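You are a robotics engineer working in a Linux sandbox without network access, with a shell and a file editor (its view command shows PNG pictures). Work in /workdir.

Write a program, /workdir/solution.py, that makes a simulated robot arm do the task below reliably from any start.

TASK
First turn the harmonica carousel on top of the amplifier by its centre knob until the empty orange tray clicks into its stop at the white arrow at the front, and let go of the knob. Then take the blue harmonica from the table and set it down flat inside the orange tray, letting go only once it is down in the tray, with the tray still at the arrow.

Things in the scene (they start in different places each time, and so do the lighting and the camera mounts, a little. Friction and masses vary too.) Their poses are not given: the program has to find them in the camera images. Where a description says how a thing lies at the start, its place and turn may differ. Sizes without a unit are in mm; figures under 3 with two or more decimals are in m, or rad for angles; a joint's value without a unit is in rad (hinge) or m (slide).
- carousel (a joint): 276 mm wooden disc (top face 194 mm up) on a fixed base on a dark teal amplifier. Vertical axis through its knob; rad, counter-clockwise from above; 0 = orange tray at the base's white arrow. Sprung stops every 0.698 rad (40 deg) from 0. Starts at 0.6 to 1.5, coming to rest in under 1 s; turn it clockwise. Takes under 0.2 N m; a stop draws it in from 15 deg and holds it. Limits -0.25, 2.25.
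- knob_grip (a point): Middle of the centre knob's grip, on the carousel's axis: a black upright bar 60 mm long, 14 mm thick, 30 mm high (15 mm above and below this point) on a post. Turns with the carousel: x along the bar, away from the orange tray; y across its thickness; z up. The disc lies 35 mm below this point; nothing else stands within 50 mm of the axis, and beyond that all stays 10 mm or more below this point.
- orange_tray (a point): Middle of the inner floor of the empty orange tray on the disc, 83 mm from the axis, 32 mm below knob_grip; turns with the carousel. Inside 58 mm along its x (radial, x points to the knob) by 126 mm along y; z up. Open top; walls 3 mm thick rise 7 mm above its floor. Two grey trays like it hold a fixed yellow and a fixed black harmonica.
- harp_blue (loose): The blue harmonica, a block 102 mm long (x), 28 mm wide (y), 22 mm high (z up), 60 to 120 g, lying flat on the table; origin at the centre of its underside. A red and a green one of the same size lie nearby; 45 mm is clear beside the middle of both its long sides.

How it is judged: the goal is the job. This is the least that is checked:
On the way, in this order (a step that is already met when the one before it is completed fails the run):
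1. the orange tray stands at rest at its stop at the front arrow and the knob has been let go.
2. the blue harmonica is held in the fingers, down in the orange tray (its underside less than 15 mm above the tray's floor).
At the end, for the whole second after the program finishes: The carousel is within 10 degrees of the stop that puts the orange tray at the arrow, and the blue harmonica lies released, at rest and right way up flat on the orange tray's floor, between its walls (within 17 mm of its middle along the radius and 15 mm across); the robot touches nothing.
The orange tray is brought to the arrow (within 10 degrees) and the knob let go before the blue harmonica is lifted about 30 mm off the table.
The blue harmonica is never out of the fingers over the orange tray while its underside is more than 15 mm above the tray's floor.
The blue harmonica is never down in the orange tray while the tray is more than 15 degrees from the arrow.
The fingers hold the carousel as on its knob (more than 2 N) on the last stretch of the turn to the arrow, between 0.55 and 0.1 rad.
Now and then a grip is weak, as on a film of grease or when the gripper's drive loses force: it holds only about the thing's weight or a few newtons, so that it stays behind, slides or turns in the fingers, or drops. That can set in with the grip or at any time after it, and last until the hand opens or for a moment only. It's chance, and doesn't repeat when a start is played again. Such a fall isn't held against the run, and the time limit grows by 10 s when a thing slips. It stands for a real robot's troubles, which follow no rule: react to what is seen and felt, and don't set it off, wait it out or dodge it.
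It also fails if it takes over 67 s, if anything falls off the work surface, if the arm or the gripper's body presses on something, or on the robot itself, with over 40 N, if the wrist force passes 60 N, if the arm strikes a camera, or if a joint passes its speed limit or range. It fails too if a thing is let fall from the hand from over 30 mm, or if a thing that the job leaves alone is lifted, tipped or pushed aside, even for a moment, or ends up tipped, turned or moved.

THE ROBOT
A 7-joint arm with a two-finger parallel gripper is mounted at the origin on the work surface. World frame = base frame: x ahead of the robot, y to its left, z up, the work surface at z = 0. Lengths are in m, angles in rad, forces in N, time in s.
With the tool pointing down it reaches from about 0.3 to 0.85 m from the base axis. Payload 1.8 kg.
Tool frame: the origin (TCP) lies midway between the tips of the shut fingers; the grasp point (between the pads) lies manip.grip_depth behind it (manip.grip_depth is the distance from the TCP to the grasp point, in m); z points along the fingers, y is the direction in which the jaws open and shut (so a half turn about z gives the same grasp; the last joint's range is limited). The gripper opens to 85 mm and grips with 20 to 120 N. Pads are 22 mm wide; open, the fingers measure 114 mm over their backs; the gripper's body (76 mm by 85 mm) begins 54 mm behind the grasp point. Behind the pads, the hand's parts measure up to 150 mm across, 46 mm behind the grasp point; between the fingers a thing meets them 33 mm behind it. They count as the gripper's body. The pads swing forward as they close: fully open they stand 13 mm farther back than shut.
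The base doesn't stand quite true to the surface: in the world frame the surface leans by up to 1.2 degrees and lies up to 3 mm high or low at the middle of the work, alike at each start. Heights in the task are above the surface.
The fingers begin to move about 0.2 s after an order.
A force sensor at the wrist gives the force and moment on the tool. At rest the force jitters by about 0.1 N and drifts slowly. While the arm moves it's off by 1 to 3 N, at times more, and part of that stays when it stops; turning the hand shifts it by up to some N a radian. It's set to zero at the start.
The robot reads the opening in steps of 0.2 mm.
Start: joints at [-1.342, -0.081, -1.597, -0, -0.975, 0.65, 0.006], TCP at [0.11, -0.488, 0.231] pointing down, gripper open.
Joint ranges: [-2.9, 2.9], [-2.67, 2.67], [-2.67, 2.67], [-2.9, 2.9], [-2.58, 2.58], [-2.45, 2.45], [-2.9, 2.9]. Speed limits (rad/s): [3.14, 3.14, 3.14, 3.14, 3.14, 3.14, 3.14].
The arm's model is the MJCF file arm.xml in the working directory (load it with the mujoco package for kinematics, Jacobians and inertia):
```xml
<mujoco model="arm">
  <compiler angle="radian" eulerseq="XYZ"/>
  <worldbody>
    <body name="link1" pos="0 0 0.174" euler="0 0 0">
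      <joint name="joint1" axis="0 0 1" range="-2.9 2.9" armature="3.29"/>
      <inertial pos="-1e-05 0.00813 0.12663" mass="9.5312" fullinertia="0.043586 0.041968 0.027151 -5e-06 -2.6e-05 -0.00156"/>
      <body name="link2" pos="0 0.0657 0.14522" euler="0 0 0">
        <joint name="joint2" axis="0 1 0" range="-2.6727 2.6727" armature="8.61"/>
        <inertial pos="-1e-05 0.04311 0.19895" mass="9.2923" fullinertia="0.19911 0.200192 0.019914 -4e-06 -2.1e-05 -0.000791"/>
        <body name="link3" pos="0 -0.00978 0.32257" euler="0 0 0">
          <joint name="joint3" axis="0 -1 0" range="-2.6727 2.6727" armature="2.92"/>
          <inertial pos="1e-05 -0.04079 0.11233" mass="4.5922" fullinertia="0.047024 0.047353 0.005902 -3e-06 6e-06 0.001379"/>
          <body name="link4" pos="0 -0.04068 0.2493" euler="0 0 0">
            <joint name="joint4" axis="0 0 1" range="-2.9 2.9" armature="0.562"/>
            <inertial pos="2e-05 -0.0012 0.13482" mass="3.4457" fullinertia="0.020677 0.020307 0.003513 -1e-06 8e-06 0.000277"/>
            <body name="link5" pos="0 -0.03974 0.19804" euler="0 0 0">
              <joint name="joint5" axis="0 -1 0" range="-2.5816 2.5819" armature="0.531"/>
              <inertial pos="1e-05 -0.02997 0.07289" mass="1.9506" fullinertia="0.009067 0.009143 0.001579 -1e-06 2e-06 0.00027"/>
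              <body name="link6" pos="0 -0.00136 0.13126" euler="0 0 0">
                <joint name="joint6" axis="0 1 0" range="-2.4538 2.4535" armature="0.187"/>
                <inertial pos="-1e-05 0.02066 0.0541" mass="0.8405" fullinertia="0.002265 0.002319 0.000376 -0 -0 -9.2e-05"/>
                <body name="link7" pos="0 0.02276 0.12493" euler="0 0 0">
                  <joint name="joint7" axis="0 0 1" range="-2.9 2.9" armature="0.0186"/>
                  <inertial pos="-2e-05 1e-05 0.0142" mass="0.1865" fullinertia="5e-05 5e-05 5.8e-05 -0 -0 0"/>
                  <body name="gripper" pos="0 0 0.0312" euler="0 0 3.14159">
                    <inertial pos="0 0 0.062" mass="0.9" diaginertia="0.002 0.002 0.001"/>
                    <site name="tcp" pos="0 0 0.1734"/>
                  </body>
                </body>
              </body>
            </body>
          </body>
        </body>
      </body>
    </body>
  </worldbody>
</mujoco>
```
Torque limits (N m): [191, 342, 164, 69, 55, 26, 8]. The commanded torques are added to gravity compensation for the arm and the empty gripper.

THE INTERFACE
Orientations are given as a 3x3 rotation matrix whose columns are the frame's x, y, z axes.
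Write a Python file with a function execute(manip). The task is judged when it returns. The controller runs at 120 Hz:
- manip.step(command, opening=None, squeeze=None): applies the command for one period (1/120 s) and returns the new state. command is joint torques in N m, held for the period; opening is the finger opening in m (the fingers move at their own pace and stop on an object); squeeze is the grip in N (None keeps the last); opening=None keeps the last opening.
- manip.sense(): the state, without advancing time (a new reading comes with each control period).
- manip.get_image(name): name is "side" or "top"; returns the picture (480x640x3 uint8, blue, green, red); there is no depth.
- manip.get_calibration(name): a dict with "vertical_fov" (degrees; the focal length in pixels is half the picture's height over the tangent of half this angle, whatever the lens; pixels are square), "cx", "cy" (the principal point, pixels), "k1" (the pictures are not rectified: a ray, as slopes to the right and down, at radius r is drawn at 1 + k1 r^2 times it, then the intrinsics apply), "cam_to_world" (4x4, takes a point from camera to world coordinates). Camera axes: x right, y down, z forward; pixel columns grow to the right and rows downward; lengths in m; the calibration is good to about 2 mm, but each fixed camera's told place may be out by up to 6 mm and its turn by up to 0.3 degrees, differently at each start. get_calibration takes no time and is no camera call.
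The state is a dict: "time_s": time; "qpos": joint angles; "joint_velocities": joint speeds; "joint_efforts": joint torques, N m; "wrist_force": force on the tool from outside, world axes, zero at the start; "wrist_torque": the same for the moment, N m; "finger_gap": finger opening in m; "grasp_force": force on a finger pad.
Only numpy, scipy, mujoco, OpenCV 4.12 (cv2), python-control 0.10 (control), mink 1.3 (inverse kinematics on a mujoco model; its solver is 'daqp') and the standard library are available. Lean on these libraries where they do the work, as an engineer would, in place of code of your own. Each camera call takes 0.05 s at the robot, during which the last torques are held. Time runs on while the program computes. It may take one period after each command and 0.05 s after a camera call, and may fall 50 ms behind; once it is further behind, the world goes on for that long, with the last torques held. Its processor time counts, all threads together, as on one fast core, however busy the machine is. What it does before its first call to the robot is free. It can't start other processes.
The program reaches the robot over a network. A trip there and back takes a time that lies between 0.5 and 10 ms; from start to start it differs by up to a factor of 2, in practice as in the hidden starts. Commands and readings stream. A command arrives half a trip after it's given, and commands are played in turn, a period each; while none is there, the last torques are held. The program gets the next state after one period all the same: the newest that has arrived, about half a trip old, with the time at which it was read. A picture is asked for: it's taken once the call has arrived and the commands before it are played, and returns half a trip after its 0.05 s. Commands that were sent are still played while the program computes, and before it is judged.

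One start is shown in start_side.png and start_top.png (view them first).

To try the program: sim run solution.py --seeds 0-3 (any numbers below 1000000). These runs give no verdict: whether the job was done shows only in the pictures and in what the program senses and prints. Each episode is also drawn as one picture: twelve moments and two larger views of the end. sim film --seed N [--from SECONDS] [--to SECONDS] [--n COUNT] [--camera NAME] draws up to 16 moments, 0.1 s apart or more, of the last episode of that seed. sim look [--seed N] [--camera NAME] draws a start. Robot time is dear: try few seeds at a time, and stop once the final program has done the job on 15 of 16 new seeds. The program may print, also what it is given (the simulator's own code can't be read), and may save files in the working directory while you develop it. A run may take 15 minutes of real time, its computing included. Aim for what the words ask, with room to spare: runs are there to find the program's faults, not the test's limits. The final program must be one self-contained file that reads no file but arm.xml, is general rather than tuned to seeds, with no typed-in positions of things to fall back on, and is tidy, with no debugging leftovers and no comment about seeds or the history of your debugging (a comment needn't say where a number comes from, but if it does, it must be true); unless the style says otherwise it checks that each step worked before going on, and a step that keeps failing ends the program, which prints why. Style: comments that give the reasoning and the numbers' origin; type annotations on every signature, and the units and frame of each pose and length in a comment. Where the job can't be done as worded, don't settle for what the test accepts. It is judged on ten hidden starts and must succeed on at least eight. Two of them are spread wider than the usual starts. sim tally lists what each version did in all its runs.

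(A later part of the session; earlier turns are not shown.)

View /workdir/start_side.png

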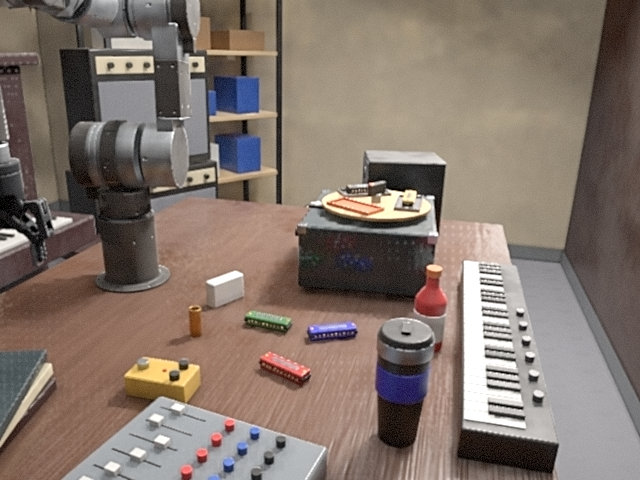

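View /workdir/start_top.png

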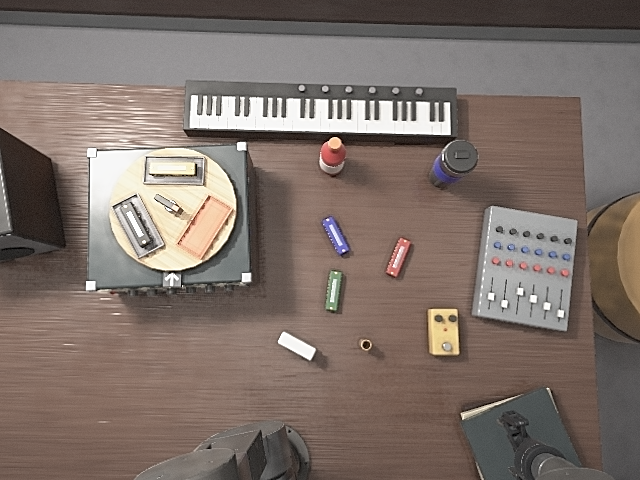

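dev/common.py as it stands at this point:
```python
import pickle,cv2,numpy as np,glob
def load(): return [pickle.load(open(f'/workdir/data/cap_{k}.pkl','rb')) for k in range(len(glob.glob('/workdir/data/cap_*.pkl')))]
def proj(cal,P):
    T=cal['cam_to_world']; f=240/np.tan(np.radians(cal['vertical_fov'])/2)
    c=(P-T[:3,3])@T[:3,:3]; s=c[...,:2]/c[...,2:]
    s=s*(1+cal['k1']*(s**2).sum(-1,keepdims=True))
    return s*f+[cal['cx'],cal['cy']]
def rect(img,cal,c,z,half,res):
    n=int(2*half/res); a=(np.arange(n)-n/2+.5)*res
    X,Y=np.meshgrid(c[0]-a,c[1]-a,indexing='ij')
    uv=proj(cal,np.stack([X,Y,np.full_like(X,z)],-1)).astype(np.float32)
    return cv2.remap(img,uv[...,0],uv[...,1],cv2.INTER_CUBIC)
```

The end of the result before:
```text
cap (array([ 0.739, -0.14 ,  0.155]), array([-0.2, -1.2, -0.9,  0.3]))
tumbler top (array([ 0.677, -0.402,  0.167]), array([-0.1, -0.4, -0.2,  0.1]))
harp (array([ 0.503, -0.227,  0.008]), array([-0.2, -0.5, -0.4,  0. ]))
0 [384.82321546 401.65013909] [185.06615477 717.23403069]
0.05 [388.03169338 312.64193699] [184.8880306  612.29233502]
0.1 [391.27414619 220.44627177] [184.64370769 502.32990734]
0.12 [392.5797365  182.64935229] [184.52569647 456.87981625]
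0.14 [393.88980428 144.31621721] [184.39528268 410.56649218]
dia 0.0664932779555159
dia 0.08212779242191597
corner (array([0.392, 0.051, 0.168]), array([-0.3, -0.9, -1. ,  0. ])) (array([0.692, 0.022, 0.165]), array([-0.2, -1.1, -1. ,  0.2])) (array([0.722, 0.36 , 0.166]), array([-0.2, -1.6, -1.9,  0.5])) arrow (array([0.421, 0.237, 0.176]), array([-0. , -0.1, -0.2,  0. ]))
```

```bash
cd /workdir/dev; cat > head.py <<'E'
"""Turn the carousel's orange tray to the arrow, then lay the blue harmonica in it.

The top camera finds everything. Its calibration and the height of the surface are only good to
about a centimetre, so the hand measures the rest: the heights by touching down, and the camera's
sideways error from where the knob turns out to be.

Lengths are in m, angles in rad, forces in N and times in s. Positions are in the world frame and
a yaw is counter-clockwise from world x, seen from above, unless a comment says otherwise.
"""
from collections import deque
from collections.abc import Callable
from dataclasses import dataclass, replace
from pathlib import Path
from typing import Any

import cv2
import mink
import mujoco
import numpy as np
from scipy.optimize import least_squares
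from scipy.spatial.transform import Rotation

Array = np.ndarray

# Sizes from the task; heights are above the table.
DISC_RADIUS = 0.138
DISC_TOP = 0.194
TRAY_FLOOR = 0.197
TRAY_RADIUS = 0.083  # carousel axis to the middle of a tray
TRAY_INSIDE = np.array([0.058, 0.126])  # radial, tangential
TRAY_WALL = 0.003  # thickness
KNOB_TOP = 0.244
KNOB_THICKNESS = 0.014
STOP_PITCH = 0.698
HARP_LENGTH, HARP_WIDTH, HARP_HEIGHT = 0.102, 0.028, 0.022

# Sizes the task doesn't give, measured in the two cameras' pictures.
AMP_TOP = 0.170
ARROW_HEIGHT = 0.184
BOTTLE_RADIUS, BOTTLE_SHOULDER, BOTTLE_TOP = 0.033, 0.110, 0.170
TUMBLER_RADIUS, TUMBLER_BAND, TUMBLER_TOP = 0.041, 0.110, 0.180


class StepFailed(Exception):
    """A step didn't work; the message says why."""


def wrap(angle: float, period: float = 2 * np.pi) -> float:
    """The equivalent of an angle that is nearest to zero."""
    return (angle + period / 2) % period - period / 2


def heading(yaw: float | Array) -> Array:
    """Level unit vector(s) (x, y) at a yaw."""
    return np.stack([np.cos(yaw), np.sin(yaw)], axis=-1)


E
cat > vision.py <<'E'
# ------------------------------------------------------------------------------------------ vision

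@dataclass(frozen=True)
class View:
    """A picture from the top camera, with the means to redraw it as a map of a level plane."""

    image: Array  # float32 BGR
    calibration: dict
    origin: Array  # camera position (x, y, z)

    def sample(self, xy: Array, z: float) -> Array:
        """Colours seen at a grid of points (rows, columns, 2) on the plane at height z."""
        cal = self.calibration
        axes = cal["cam_to_world"][:3, :3]
        dx, dy, dz = xy[..., 0] - self.origin[0], xy[..., 1] - self.origin[1], z - self.origin[2]
        right, down, ahead = (dx * a[0] + dy * a[1] + dz * a[2] for a in axes.T)
        right, down = right / ahead, down / ahead
        focal = self.image.shape[0] / 2 / np.tan(np.radians(cal["vertical_fov"]) / 2)
        scale = focal * (1 + cal["k1"] * (right**2 + down**2))
        return cv2.remap(self.image, np.float32(cal["cx"] + scale * right),
                         np.float32(cal["cy"] + scale * down), cv2.INTER_LINEAR)

    def slide(self, xy: Array, z_from: float, z_to: float) -> Array:
        """Where the line of sight through (xy, z_from) passes height z_to."""
        ratio = (z_to - self.origin[2]) / (z_from - self.origin[2])
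        return self.origin[:2] + (xy - self.origin[:2]) * ratio


def grid(centre: Array, yaw: float, half_size: tuple[float, float], step: float) -> Array:
    """Points (rows, columns, 2) filling a rectangle; columns count along the yaw, rows across."""
    along, across = (np.arange(-round(h / step), round(h / step) + 1) * step for h in half_size)
    return (centre + along[None, :, None] * heading(yaw)
            + across[:, None, None] * heading(yaw + np.pi / 2))


def polar_grid(centre: Array, yaws: Array, radii: Array) -> Array:
    """Points (yaws, radii, 2) around a centre."""
    return centre + radii[None, :, None] * heading(yaws)[:, None, :]


def reach_grid(step: float) -> Array:
    """Points covering the arm's reach in front of its base."""
    return grid(np.array([0.52, 0.0]), 0.0, (0.38, 0.66), step)


def blobs(mask: Array, points: Array) -> list[Array]:
    """The grid points (n, 2) of each connected part of a mask."""
    count, labels = cv2.connectedComponents(np.uint8(mask))
    inside = labels > 0
    labels, points = labels[inside], points[inside]
    return [points[labels == k] for k in range(1, count)]


def blueness(bgr: Array) -> Array:
    """Grey levels by which blue exceeds the other two colours."""
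    return bgr[..., 0] - np.maximum(bgr[..., 1], bgr[..., 2])


def woodiness(bgr: Array) -> Array:
    """High on the bright yellowish disc, lower on the amplifier even where that glares white."""
    return bgr[..., 2] + bgr[..., 1] - bgr[..., 0]


def find_axis(view: View, disc_z: float) -> Array:
    """The carousel's axis (x, y), from the rim of the disc, whose top is at height disc_z."""
    step = 0.005
    points = reach_grid(step)
    radius = np.linalg.norm(grid(np.zeros(2), 0.0, (0.155, 0.155), step), axis=-1)
    inner, outer = (abs(radius - DISC_RADIUS - side * 0.007) < 0.005 for side in (-1, 1))
    ring = np.float32(inner / inner.sum() - outer / outer.sum())
    score = cv2.filter2D(woodiness(view.sample(points, disc_z)), -1, ring)
    rough = points[np.unravel_index(score.argmax(), score.shape)]

    # Fit a circle to the steepest outward drop on each ray. The robust loss ignores the rays
    # that catch a tray's corner instead of the rim.
    yaws = np.radians(np.arange(0, 360, 2))
    rays = polar_grid(rough, yaws, DISC_RADIUS + np.arange(-0.010, 0.0101, 0.0005))
    profile = cv2.GaussianBlur(woodiness(view.sample(rays, disc_z)), (9, 1), 2.0)
    rim = rays[np.arange(len(yaws)), np.gradient(profile, axis=1).argmin(axis=1)]
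    fit = least_squares(lambda c: np.linalg.norm(rim - c[:2], axis=1) - c[2],
                        [*rough, DISC_RADIUS], loss="cauchy", f_scale=0.001)
    if abs(fit.x[2] - DISC_RADIUS) > 0.006 or np.mean(abs(fit.fun) < 0.002) < 0.6:
        raise StepFailed("the carousel's disc isn't in view")
    return fit.x[:2]


def find_tray_yaw(view: View, axis: Array, disc_z: float) -> float:
    """Yaw from the axis to the orange tray."""
    yaws, radii = np.radians(np.arange(-180, 180, 0.5)), np.arange(0.046, 0.135, 0.002)
    colours = view.sample(polar_grid(axis, yaws, radii), disc_z + 0.006)  # half-way up the walls
    outside = TRAY_INSIDE / 2 + TRAY_WALL
    tray = np.all(abs(polar_grid(np.array([-TRAY_RADIUS, 0]), yaws, radii)) < outside, axis=-1)
    kernel = np.float32(tray * radii)[abs(yaws) < np.radians(60.1)]  # weighted by area

    def tray_mean(feature: Array) -> Array:
        """Mean of a feature over a tray's outline laid at each yaw."""
        pad = len(kernel) // 2
        wrapped = np.pad(feature, ((pad, pad), (0, 0)), mode="wrap")
        return cv2.matchTemplate(wrapped, kernel / kernel.sum(), cv2.TM_CCORR)[:, 0]

    # Only the orange tray is much redder than the wood, which gives the rough yaw. All three
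    # trays, a third of a turn apart, are less blue than the wood, which gives the fine one.
    redness = tray_mean(np.maximum(colours[..., 2] - colours[..., 1], 0))
    if redness.max() < np.median(redness) + 10:
        raise StepFailed("the orange tray isn't in view")
    blue = tray_mean(np.ascontiguousarray(colours[..., 0]))
    three_trays = sum(np.roll(blue, k * len(yaws) // 3) for k in range(3))
    near = abs(wrap(yaws - yaws[redness.argmax()])) < 0.15
    return float(yaws[near][three_trays[near].argmin()])


def find_arrow_yaw(view: View, axis: Array, disc_z: float, tray_yaw: float) -> float:
    """Yaw from the axis to the white arrow, matched by shape because glare is white too."""
    # One pixel is 1 mm both ways at the arrow, which lies 0.142 to 0.172 from the axis.
    radii = np.arange(0.141, 0.1805, 0.001)
    yaws = tray_yaw + np.arange(-2.45, 0.45, 0.001 / 0.157)  # the carousel's range and a margin
    white = view.sample(polar_grid(axis, yaws, radii),
                        disc_z - DISC_TOP + ARROW_HEIGHT).min(axis=-1)
    arrow = np.zeros((37, 32), np.float32)
    for tail in ((28, 18), (14, 6), (14, 30)):
        cv2.line(arrow, (3, 18), tail, 1.0, 5)
    match = cv2.matchTemplate(white, cv2.GaussianBlur(arrow, (0, 0), 1.2), cv2.TM_CCOEFF_NORMED)
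    _, best, _, (_, row) = cv2.minMaxLoc(match)
    DBG['arrow']=(best, np.max(match[abs(np.arange(len(match))-row)>20]), _)
    if best < 0.45:
        raise StepFailed("the white arrow isn't in view")
    return float(yaws[row + len(arrow) // 2])


@dataclass(frozen=True)
class Harmonica:
    """Where the blue harmonica lies."""

    xy: Array  # its middle
    z: float  # its underside
    yaw: float  # of its long side, up to half a turn
    label_up: bool


def blue_blobs(view: View, z: float) -> list[Array]:
    """Points (n, 2), on the plane at height z, of each blue patch bigger than a mixer's knob."""
    step = 0.0025
    points = reach_grid(step)
    mask = np.uint8(blueness(view.sample(points, z)) > 20)
    mask = cv2.morphologyEx(mask, cv2.MORPH_CLOSE, np.ones((3, 3), np.uint8))
    return [blob for blob in blobs(mask, points) if len(blob) * step**2 > 0.0005]


def box_around(points: Array) -> tuple[Array, float, float, float]:
    """Middle, yaw of the long side, length and width of the least rectangle around points."""
    middle, (length, width), degrees = cv2.minAreaRect(np.float32(points))
    yaw = np.radians(degrees if length > width else degrees + 90)
    return np.array(middle), float(yaw), max(length, width), min(length, width)


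def find_harmonica(view: View, support_z: float) -> Harmonica:
    """The blue harmonica, supposing that it lies on a surface at height support_z."""
    middle_z, top_z = support_z + HARP_HEIGHT / 2, support_z + HARP_HEIGHT
    boxes = [box_around(blob) for blob in blue_blobs(view, middle_z)]
    boxes = [b for b in boxes if 0.075 < b[2] < 0.130 and 0.015 < b[3] < 0.042]
    step = 0.001
    face = grid(np.zeros(2), 0.0, (HARP_LENGTH / 2, HARP_WIDTH / 2 - 0.003), step)
    # The top face bears a white label of 60 x 10 mm and a bright screw 44 mm to either side.
    marks = (np.all(abs(face) < [0.0305, 0.0055], axis=-1)
             | (np.linalg.norm(abs(face) - [0.044, 0], axis=-1) < 0.0035))
    marks = cv2.GaussianBlur(np.float32(marks), (0, 0), 1.2)
    found = []
    for middle, yaw, length, width in boxes:
        # A straight blue bar fills its box, which the tumbler's curved blue band doesn't.
        bar = view.sample(grid(middle, yaw, (length / 2, width / 2), step), middle_z)
        fill = np.mean(blueness(bar) > 0)
        matches = []
        for turn in np.radians(np.arange(-8, 8.1, 1.0)):
            points = grid(view.slide(middle, middle_z, top_z), yaw + turn, (0.063, 0.019), step)
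            white = view.sample(points, top_z)[..., 1:].mean(axis=-1)
            _, match, _, (column, row) = cv2.minMaxLoc(
                cv2.matchTemplate(white, marks, cv2.TM_CCOEFF_NORMED))
            xy = points[row + marks.shape[0] // 2, column + marks.shape[1] // 2]
            matches.append((match, xy, yaw + turn))
        match, xy, label_yaw = max(matches, key=lambda m: m[0])
        DBG.setdefault('harp',[]).append(np.round((match,fill,length*1e3,width*1e3,np.linalg.norm(xy-middle)*1e3,np.degrees(label_yaw-yaw)),2).tolist())
        if match > 0.6:
            found.append((match, Harmonica(xy, support_z, label_yaw, True)))
    if not found:
        raise StepFailed("the blue harmonica isn't in view")
    return max(found, key=lambda f: f[0])[1]


@dataclass(frozen=True)
class Obstacle:
    """An upright prism standing on the table."""

    outline: Array  # convex polygon (n, 2), counter-clockwise
    top: float

    def distance(self, points: Array) -> Array:
        """How far each point (n, 3) is outside, negative inside; near a corner it errs low."""
        edges = np.roll(self.outline, -1, axis=0) - self.outline
        normals = edges[:, ::-1] * [1, -1] / np.linalg.norm(edges, axis=1, keepdims=True)
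        beside = np.einsum("pek,ek->pe", points[:, None, :2] - self.outline, normals).max(axis=1)
        return np.maximum(beside, points[:, 2] - self.top)


def cylinder(centre: Array, radius: float, top: float) -> Obstacle:
    """An upright cylinder as an obstacle."""
    return Obstacle(centre + radius * heading(np.radians(np.arange(0, 360, 22.5))), top)


def find_amplifier(view: View, axis: Array) -> Obstacle:
    """The amplifier: the rectangle around the teal that surrounds the disc."""
    points = grid(axis, 0.0, (0.30, 0.30), 0.004)
    colours = cv2.blur(view.sample(points, AMP_TOP), (3, 3))
    mask = np.uint8((colours[..., 1] > colours[..., 2] + 1)
                    | (np.linalg.norm(points - axis, axis=-1) < DISC_RADIUS + 0.02))
    mask = cv2.morphologyEx(mask, cv2.MORPH_OPEN, np.ones((5, 5), np.uint8))
    middle, yaw, length, width = box_around(max(blobs(mask, points), key=len))
    corners = np.array([[1, 1], [-1, 1], [-1, -1], [1, -1]]) * [length / 2, width / 2]
    return Obstacle(middle + corners @ heading(np.array([yaw, yaw + np.pi / 2])), AMP_TOP)


def find_tall_clutter(view: View, harp: Harmonica) -> list[Obstacle]:
    """The red bottle and the tumbler, which are tall enough to meet the wide part of the hand."""
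    obstacles = []
    points = reach_grid(0.003)
    colours = view.sample(points, BOTTLE_SHOULDER)
    red = colours[..., 2] - 2 * colours[..., 1] + colours[..., 0] > 65
    # The bottle's shoulder is the only red thing that fills most of a circle of its size.
    circle = np.float32(cv2.getStructuringElement(cv2.MORPH_ELLIPSE, (23, 23)))
    fill = cv2.filter2D(np.float32(red), -1, circle / circle.sum())
    DBG['bottle']=fill.max()
    if fill.max() > 0.35:
        centre = points[np.unravel_index(fill.argmax(), fill.shape)]
        obstacles += [cylinder(centre, BOTTLE_RADIUS, BOTTLE_SHOULDER + 0.02),
                      cylinder(centre, BOTTLE_RADIUS / 2, BOTTLE_TOP)]
    for blob in blue_blobs(view, TUMBLER_BAND):
        middle = blob.mean(axis=0)
        if np.linalg.norm(view.slide(middle, TUMBLER_BAND, harp.z) - harp.xy) > 0.04:
            # Only the side of the band that faces the camera shows, so the axis is behind it.
            away = middle - view.origin[:2]
            centre = middle + 0.75 * TUMBLER_RADIUS * away / np.linalg.norm(away)
            obstacles.append(cylinder(centre, TUMBLER_RADIUS, TUMBLER_TOP))
    return obstacles


E
cat > vtest.py <<'E'
from common import *
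import time,sys
DBG={}
exec(open('head.py').read()+open('vision.py').read())
cv2.setNumThreads(1)
D=load(); items=[(f'c{k}',d['top'][2],d['top_cal']) for k,d in enumerate(D)]
cal=dict(D[0]['top_cal']); T=np.mean([d['top_cal']['cam_to_world'] for d in D],0); u,_,vt=np.linalg.svd(T[:3,:3]); T[:3,:3]=u@vt; cal['cam_to_world']=T
items+=[(f[-7:-4],cv2.imread(f),cal) for f in sorted(glob.glob('../data/looks/top*'))]
out=[]
for n,im,cal in items:
    DBG.clear(); v=View(np.float32(im),cal,cal['cam_to_world'][:3,3]); t=[time.process_time()]; o=im.copy()
    try:
        ax=find_axis(v,DISC_TOP); t.append(time.process_time())
        ty=find_tray_yaw(v,ax,DISC_TOP); ay=find_arrow_yaw(v,ax,DISC_TOP,ty); t.append(time.process_time())
        h=find_harmonica(v,0); t.append(time.process_time())
        obs=[find_amplifier(v,ax)]+find_tall_clutter(v,h); t.append(time.process_time())
    except StepFailed as e: print(n,'FAIL',e,DBG); continue
    a=np.degrees(wrap(ty-ay))
    print(n,ax.round(3),'%.1f'%a,'arrow %.2f %.2f'%DBG['arrow'][:2],DBG['harp'],'b%.2f'%DBG['bottle'],len(obs),(np.diff(t)*1e3).round())
    def pl(xy,z,c): cv2.polylines(o,[np.int32(proj(cal,np.c_[xy,np.full(len(xy),z)])*16)],True,c,1,cv2.LINE_AA,4)
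    for ob in obs: pl(ob.outline,ob.top,(0,255,0))
    pl(np.array([ax+.083*heading(ty),ax,ax+.14*heading(ay)]),.194,(255,0,0))
    pl(grid(h.xy,h.yaw,(.051,.014),.001)[[0,0,-1,-1],[0,-1,-1,0]],.022,(0,255,255))
    out.append(o[100:340,70:470])
out+= [out[0]*0]*40
for j in range(3): cv2.imwrite(f'../pics/m{j}.png',np.vstack([np.hstack(out[j*40+r*5:j*40+r*5+5]) for r in range(8)]))
E
python vtest.py
```

```text
c0 [0.593 0.221] 59.7 arrow 0.84 0.31 [[0.92, 0.99, 98.39, 31.23, 1.86, 0.0]] b0.52 4 [38. 28. 74. 57.]
c1 [0.564 0.261] 78.7 arrow 0.83 0.30 [[0.94, 1.0, 97.79, 31.76, 0.4, 0.0]] b0.54 4 [15. 17. 42. 45.]
c2 [0.542 0.191] 79.4 arrow 0.88 0.56 [[0.94, 1.0, 99.18, 30.95, 1.65, 0.0]] b0.43 4 [16. 17. 42. 45.]
c3 [0.582 0.235] 39.7 arrow 0.77 0.50 [[0.91, 0.99, 99.85, 32.56, 1.48, 0.0]] b0.53 4 [15. 17. 42. 44.]
c4 [0.566 0.215] 39.7 arrow 0.71 0.39 [[0.86, 0.99, 97.5, 30.0, 3.4, 1.0]] b0.48 4 [11. 16. 37. 45.]
c5 [0.591 0.207] 78.7 arrow 0.85 0.28 [[0.92, 0.99, 97.08, 31.23, 2.08, 0.0]] b0.57 4 [15. 17. 42. 45.]
c6 [0.574 0.211] 79.4 arrow 0.90 0.36 [[0.94, 1.0, 97.73, 30.93, 2.04, 0.0]] b0.48 4 [14. 17. 42. 46.]
c7 [0.576 0.269] 79.8 arrow 0.87 0.37 [[0.9, 0.99, 98.61, 30.87, 1.34, 0.0]] b0.45 4 [13. 18. 42. 44.]
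c8 [0.565 0.25 ] 39.3 arrow 0.90 0.35 [[0.96, 0.96, 98.54, 30.57, 0.9, 0.0]] b0.50 4 [15. 17. 42. 45.]
c9 [0.598 0.23 ] 40.4 arrow 0.87 0.31 [[0.93, 0.98, 98.39, 31.71, 1.58, 0.0]] b0.56 4 [13. 17. 44. 46.]
c10 [0.593 0.17 ] 40.4 arrow 0.83 0.29 [[0.94, 1.0, 95.46, 30.05, 1.35, 1.0]] b0.52 4 [14. 17. 39. 44.]
c11 [0.544 0.24 ] 81.3 arrow 0.91 0.34 [[0.96, 1.0, 97.99, 30.73, 1.14, 0.0]] b0.52 4 [14. 17. 42. 46.]
100 [0.586 0.245] 80.5 arrow 0.88 0.27 [[0.95, 1.0, 97.26, 30.91, 0.99, 0.0]] b0.50 4 [13. 18. 43. 52.]
101 [0.616 0.222] 80.2 arrow 0.93 0.33 [[0.94, 0.93, 101.16, 32.7, 2.24, 0.0]] b0.55 4 [13. 17. 39. 47.]
102 [0.538 0.233] 79.4 arrow 0.70 0.38 [[0.9, 0.91, 94.63, 29.91, 2.46, 0.0]] b0.28 1 [18. 18. 44. 44.]
103 [0.583 0.19 ] 81.6 arrow 0.90 0.44 [[0.17, 0.73, 76.01, 37.12, 10.58, 8.0], [0.95, 0.86, 97.5, 30.0, 0.78, 0.0]] b0.47 4 [16. 18. 65. 48.]
104 [0.597 0.261] 82.3 arrow 0.94 0.24 [[0.9, 0.88, 98.56, 31.75, 1.2, 0.0]] b0.51 4 [14. 17. 39. 45.]
105 [0.585 0.232] 83.4 arrow 0.86 0.47 [[0.96, 0.99, 100.12, 32.14, 1.26, -1.0]] b0.42 4 [13. 17. 46. 47.]
106 FAIL the white arrow isn't in view {'arrow': (0.42088282108306885, np.float32(0.3999553), 8)}
107 [0.591 0.205] 37.8 arrow 0.79 0.36 [[0.93, 0.89, 98.44, 30.35, 1.69, -1.0]] b0.57 4 [14. 17. 43. 51.]
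108 [0.576 0.196] 36.0 arrow 0.90 0.34 [[0.81, 0.92, 99.03, 30.93, 0.42, -1.0]] b0.41 4 [15. 20. 45. 46.]
109 [0.586 0.241] 60.1 arrow 0.94 0.23 [[0.91, 0.95, 99.59, 31.94, 1.07, 0.0]] b0.55 4 [15. 19. 46. 46.]
110 [0.583 0.226] 38.9 arrow 0.93 0.36 [[0.9, 0.89, 96.94, 30.85, 1.89, 0.0]] b0.40 4 [12. 18. 42. 44.]
111 [0.54  0.174] 38.9 arrow 0.88 0.28 [[0.92, 0.92, 96.64, 30.11, 1.01, 0.0]] b0.47 4 [17. 18. 44. 48.]
112 [0.559 0.248] 38.9 arrow 0.89 0.42 [[0.93, 0.95, 97.01, 30.92, 0.97, 0.0]] b0.46 4 [13. 17. 46. 45.]
113 [0.535 0.199] 38.9 arrow 0.72 0.37 [[0.95, 0.95, 98.46, 30.0, 0.84, 0.0]] b0.51 4 [14. 17. 39. 45.]
114 [0.603 0.199] 78.7 arrow 0.87 0.28 [[0.93, 0.99, 99.77, 32.01, 2.21, 0.0]] b0.39 4 [14. 17. 38. 43.]
115 [0.597 0.212] 38.9 arrow 0.88 0.24 [[0.92, 0.96, 100.02, 31.87, 0.49, 0.0]] b0.45 4 [11. 16. 37. 47.]
116 [0.55 0.27] 38.6 arrow 0.83 0.41 [[0.96, 0.99, 99.9, 31.93, 0.63, 0.0]] b0.50 4 [15. 18. 42. 47.]
117 [0.576 0.171] 41.5 arrow 0.88 0.26 [[0.95, 0.94, 98.89, 31.71, 0.78, 0.0]] b0.46 3 [13. 16. 44. 41.]
118 [0.597 0.207] 37.8 arrow 0.89 0.31 [[0.91, 1.0, 97.23, 30.05, 3.16, 0.0]] b0.53 4 [13. 17. 37. 46.]
119 [0.596 0.194] 80.5 arrow 0.94 0.34 [[0.14, 0.68, 77.01, 37.06, 12.8, 8.0], [0.96, 0.99, 101.2, 31.57, 1.04, 0.0]] b0.56 4 [12. 16. 57. 43.]
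120 [0.585 0.194] 80.5 arrow 0.88 0.34 [[0.95, 0.95, 99.39, 30.44, 1.57, 0.0]] b0.52 4 [11. 17. 39. 45.]
121 [0.557 0.229] 38.9 arrow 0.88 0.43 [[0.92, 1.0, 97.58, 30.73, 1.85, 0.0]] b0.21 2 [12. 16. 37. 46.]
122 [0.598 0.182] 79.4 arrow 0.67 0.46 [[0.9, 1.0, 95.2, 29.77, 1.73, 0.0]] b0.13 2 [13. 16. 35. 40.]
123 [0.582 0.204] 80.5 arrow 0.78 0.43 [[0.92, 1.0, 97.5, 30.0, 1.51, 1.0]] b0.39 4 [12. 16. 37. 42.]
124 [0.581 0.256] 36.4 arrow 0.93 0.40 [[0.91, 0.88, 100.12, 32.67, 2.31, 0.0]] b0.45 3 [12. 16. 37. 47.]
125 [0.597 0.229] 38.6 arrow 0.76 0.36 [[0.96, 1.0, 99.67, 33.26, 1.72, 0.0]] b0.45 4 [12. 16. 37. 40.]
126 [0.555 0.232] 56.4 arrow 0.84 0.56 [[0.94, 0.91, 97.43, 30.76, 1.27, 0.0]] b0.44 3 [12. 17. 38. 46.]
127 [0.531 0.212] 38.6 arrow 0.90 0.40 [[0.96, 0.93, 98.99, 30.05, 1.24, 1.0]] b0.22 1 [13. 16. 40. 43.]
128 [0.592 0.228] 60.8 arrow 0.92 0.28 [[0.93, 1.0, 98.04, 31.8, 1.96, 0.0]] b0.56 4 [14. 16. 36. 39.]
129 [0.54  0.196] 80.9 arrow 0.84 0.32 [[0.94, 1.0, 98.06, 31.87, 0.7, 0.0]] b0.52 4 [15. 16. 42. 42.]
130 [0.557 0.189] 57.9 arrow 0.54 0.54 [[0.95, 0.99, 97.49, 31.95, 1.44, 0.0]] b0.44 4 [14. 16. 40. 42.]
131 [0.599 0.238] 83.8 arrow 0.85 0.28 [[0.92, 0.96, 100.95, 31.31, 1.88, 1.0]] b0.56 4 [12. 16. 37. 39.]
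132 [0.524 0.246] 80.9 arrow 0.67 0.52 [[0.94, 1.0, 98.99, 30.05, 2.08, 0.0]] b0.46 4 [11. 17. 39. 40.]
133 [0.575 0.183] 84.2 arrow 0.48 0.41 [[0.95, 0.99, 100.12, 33.34, 3.04, -1.0]] b0.40 4 [14. 16. 37. 42.]
134 [0.591 0.25 ] 37.8 arrow 0.94 0.43 [[0.94, 1.0, 95.58, 30.33, 1.53, 1.0]] b0.33 2 [11. 16. 36. 38.]
135 [0.562 0.191] 80.5 arrow 0.86 0.49 [[0.94, 1.0, 98.24, 32.87, 1.6, 0.0]] b0.47 4 [13. 16. 42. 41.]
136 [0.566 0.192] 40.0 arrow 0.90 0.28 [[0.94, 0.99, 99.53, 31.64, 2.15, 0.0]] b0.56 4 [13. 16. 37. 42.]
137 [0.601 0.186] 40.4 arrow 0.81 0.57 [[0.92, 0.98, 97.43, 31.14, 1.15, -1.0]] b0.45 4 [13. 16. 38. 39.]
138 [0.572 0.264] 40.0 arrow 0.84 0.39 [[0.93, 1.0, 97.73, 31.01, 1.97, 0.0]] b0.27 2 [11. 17. 37. 41.]
139 [0.567 0.194] 80.5 arrow 0.83 0.43 [[0.89, 0.99, 97.27, 31.3, 1.92, 0.0]] b0.26 1 [12. 16. 37. 41.]
140 [0.583 0.251] 39.7 arrow 0.90 0.33 [[0.94, 0.9, 99.44, 31.61, 1.11, 0.0]] b0.47 4 [13. 16. 37. 40.]
141 [0.577 0.244] 60.1 arrow 0.88 0.32 [[0.25, 0.74, 76.87, 40.98, 12.54, -8.0], [0.95, 0.96, 99.44, 33.38, 2.75, 0.0]] b0.54 4 [12. 16. 62. 42.]
142 [0.546 0.22 ] 38.6 arrow 0.84 0.42 [[0.94, 0.97, 99.79, 32.15, 1.94, 0.0]] b0.52 4 [13. 17. 39. 42.]
143 [0.565 0.27 ] 35.6 arrow 0.95 0.33 [[0.79, 0.93, 96.44, 30.08, 1.11, 0.0]] b0.36 3 [13. 17. 39. 41.]
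144 [0.559 0.172] 41.5 arrow 0.92 0.30 [[0.91, 0.95, 98.49, 29.3, 0.77, 0.0]] b0.50 4 [14. 17. 38. 44.]
145 [0.56  0.211] 39.3 arrow 0.91 0.50 [[0.96, 0.97, 99.51, 32.51, 0.87, 0.0]] b0.58 4 [12. 17. 39. 45.]
146 [0.583 0.203] 39.3 arrow 0.88 0.40 [[0.95, 1.0, 98.88, 31.11, 0.37, 0.0]] b0.18 1 [13. 17. 38. 43.]
147 [0.585 0.216] 35.6 arrow 0.78 0.37 [[0.94, 0.9, 97.5, 30.0, 1.86, -1.0]] b0.39 4 [14. 17. 43. 42.]
148 [0.546 0.248] 82.7 arrow 0.84 0.37 [[0.91, 0.94, 97.96, 31.7, 0.56, 0.0]] b0.44 3 [13. 17. 39. 47.]
149 [0.55  0.168] 82.0 arrow 0.88 0.36 [[0.9, 0.99, 98.71, 31.8, 0.38, 0.0]] b0.42 4 [13. 17. 40. 43.]
150 [0.553 0.27 ] 37.8 arrow 0.91 0.47 [[0.93, 0.97, 100.62, 32.42, 2.61, -1.0]] b0.59 4 [14. 19. 39. 43.]
151 [0.572 0.199] 37.1 arrow 0.70 0.51 [[0.92, 1.0, 97.79, 29.69, 2.36, 0.0]] b0.36 4 [14. 18. 42. 47.]
152 [0.557 0.206] 38.9 arrow 0.89 0.40 [[0.91, 0.86, 97.0, 30.7, 2.07, 0.0]] b0.44 4 [13. 17. 39. 43.]
153 [0.59  0.249] 80.2 arrow 0.85 0.35 [[0.93, 0.91, 95.72, 29.58, 1.25, 1.0]] b0.50 4 [14. 17. 45. 43.]
154 [0.567 0.217] 79.1 arrow 0.93 0.29 [[0.94, 1.0, 100.27, 32.32, 1.18, 0.0]] b0.49 4 [13. 18. 41. 48.]
155 [0.538 0.278] 38.2 arrow 0.91 0.45 [[0.87, 0.87, 95.61, 29.91, 0.77, -1.0]] b0.32 2 [14. 18. 40. 43.]
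156 [0.532 0.172] 40.7 arrow 0.76 0.44 [[0.87, 0.89, 95.39, 31.67, 0.24, 1.0]] b0.38 4 [13. 18. 40. 46.]
157 [0.554 0.282] 80.2 arrow 0.83 0.40 [[0.92, 0.99, 99.56, 31.63, 1.29, 0.0]] b0.48 4 [13. 18. 41. 47.]
158 [0.587 0.276] 40.7 arrow 0.55 0.43 [[0.9, 0.99, 99.46, 31.19, 2.47, 0.0]] b0.43 4 [13. 17. 40. 43.]
159 [0.573 0.199] 42.2 arrow 0.65 0.29 [[0.9, 0.99, 98.86, 30.81, 0.56, 1.0]] b0.39 3 [15. 18. 46. 43.]
160 [0.587 0.22 ] 38.2 arrow 0.85 0.40 [[0.95, 0.99, 98.26, 31.09, 1.01, 0.0]] b0.24 1 [13. 17. 41. 53.]
161 [0.545 0.213] 35.3 arrow 0.74 0.21 [[0.93, 0.98, 97.56, 31.59, 0.85, 0.0]] b0.45 4 [13. 17. 45. 46.]
162 [0.549 0.191] 84.5 arrow 0.73 0.33 [[0.93, 0.99, 99.11, 32.58, 1.39, 0.0]] b0.51 4 [14. 17. 38. 50.]
163 [0.596 0.169] 57.9 arrow 0.77 0.36 [[0.94, 1.0, 98.49, 32.26, 1.51, 0.0]] b0.46 4 [13. 18. 40. 47.]
164 [0.556 0.22 ] 39.3 arrow 0.81 0.31 [[0.95, 1.0, 97.73, 31.48, 0.89, 0.0]] b0.56 4 [12. 17. 46. 44.]
165 [0.589 0.211] 79.4 arrow 0.89 0.44 [[0.94, 0.99, 97.23, 31.82, 2.05, -1.0]] b0.47 4 [12. 18. 45. 43.]
166 [0.583 0.214] 38.6 arrow 0.89 0.37 [[0.91, 1.0, 98.74, 32.31, 2.35, 0.0]] b0.42 3 [13. 17. 40. 47.]
167 [0.528 0.211] 81.3 arrow 0.84 0.34 [[0.84, 0.91, 97.12, 32.12, 0.91, 2.0]] b0.36 4 [13. 17. 41. 43.]
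168 [0.539 0.178] 40.4 arrow 0.79 0.26 [[0.89, 0.91, 97.24, 30.04, 1.5, 0.0]] b0.54 4 [15. 18. 38. 44.]
169 [0.556 0.222] 83.4 arrow 0.83 0.25 [[0.9, 1.0, 97.77, 30.51, 1.04, 0.0]] b0.38 4 [14. 17. 41. 48.]
170 [0.564 0.272] 82.0 arrow 0.89 0.35 [[0.9, 0.9, 97.5, 30.0, 0.5, 0.0]] b0.43 3 [12. 17. 39. 43.]
171 [0.562 0.255] 80.2 arrow 0.84 0.25 [[0.96, 1.0, 98.9, 31.95, 1.98, 0.0]] b0.50 4 [14. 17. 47. 45.]
172 [0.537 0.228] 40.4 arrow 0.94 0.34 [[0.95, 0.99, 99.5, 32.24, 1.73, -1.0]] b0.57 4 [13. 17. 40. 46.]
173 [0.534 0.24 ] 78.7 arrow 0.93 0.32 [[0.93, 1.0, 96.56, 30.15, 0.8, 0.0]] b0.26 1 [12. 18. 43. 42.]
174 [0.571 0.234] 80.5 arrow 0.87 0.48 [[0.91, 1.0, 98.73, 31.87, 1.11, 0.0]] b0.38 4 [15. 17. 39. 44.]
175 [0.577 0.205] 38.9 arrow 0.76 0.49 [[0.93, 0.99, 99.58, 31.11, 1.26, 0.0]] b0.41 4 [14. 18. 42. 45.]
176 [0.602 0.199] 37.5 arrow 0.94 0.25 [[0.92, 0.92, 97.5, 30.0, 1.61, 2.0]] b0.44 3 [13. 17. 40. 41.]
177 [0.572 0.164] 41.5 arrow 0.77 0.33 [[0.91, 1.0, 95.12, 30.89, 1.04, 0.0]] b0.53 4 [15. 17. 46. 43.]
178 [0.577 0.199] 38.2 arrow 0.78 0.45 [[0.9, 0.98, 97.99, 31.32, 1.18, 0.0]] b0.36 3 [15. 18. 40. 43.]
179 [0.581 0.231] 36.0 arrow 0.71 0.26 [[0.91, 0.97, 98.01, 30.48, 1.93, 0.0]] b0.51 4 [13. 17. 41. 42.]
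```

```bash
cd /workdir/dev; python -c "
import cv2,numpy as np
A=[cv2.resize(cv2.imread(f'../data/looks/top_{s}.png')[240:320,120:240],None,fx=4,fy=4,interpolation=cv2.INTER_CUBIC) for s in (106,130,133,158,159,132,122,151)]
B=[cv2.resize(cv2.imread(f'../data/looks/top_{s}.png')[125:205,310:490],None,fx=2.6667,fy=2.6667,interpolation=cv2.INTER_CUBIC) for s in (102,121,122,127,139,146,160,173)]
cv2.imwrite('../pics/p.png',np.vstack([np.hstack(A[:4]),np.hstack(A[4:]),np.hstack(B[:4]),np.hstack(B[4:])]))"
```

View /workdir/pics/p.png

View /workdir/pics/m0.png

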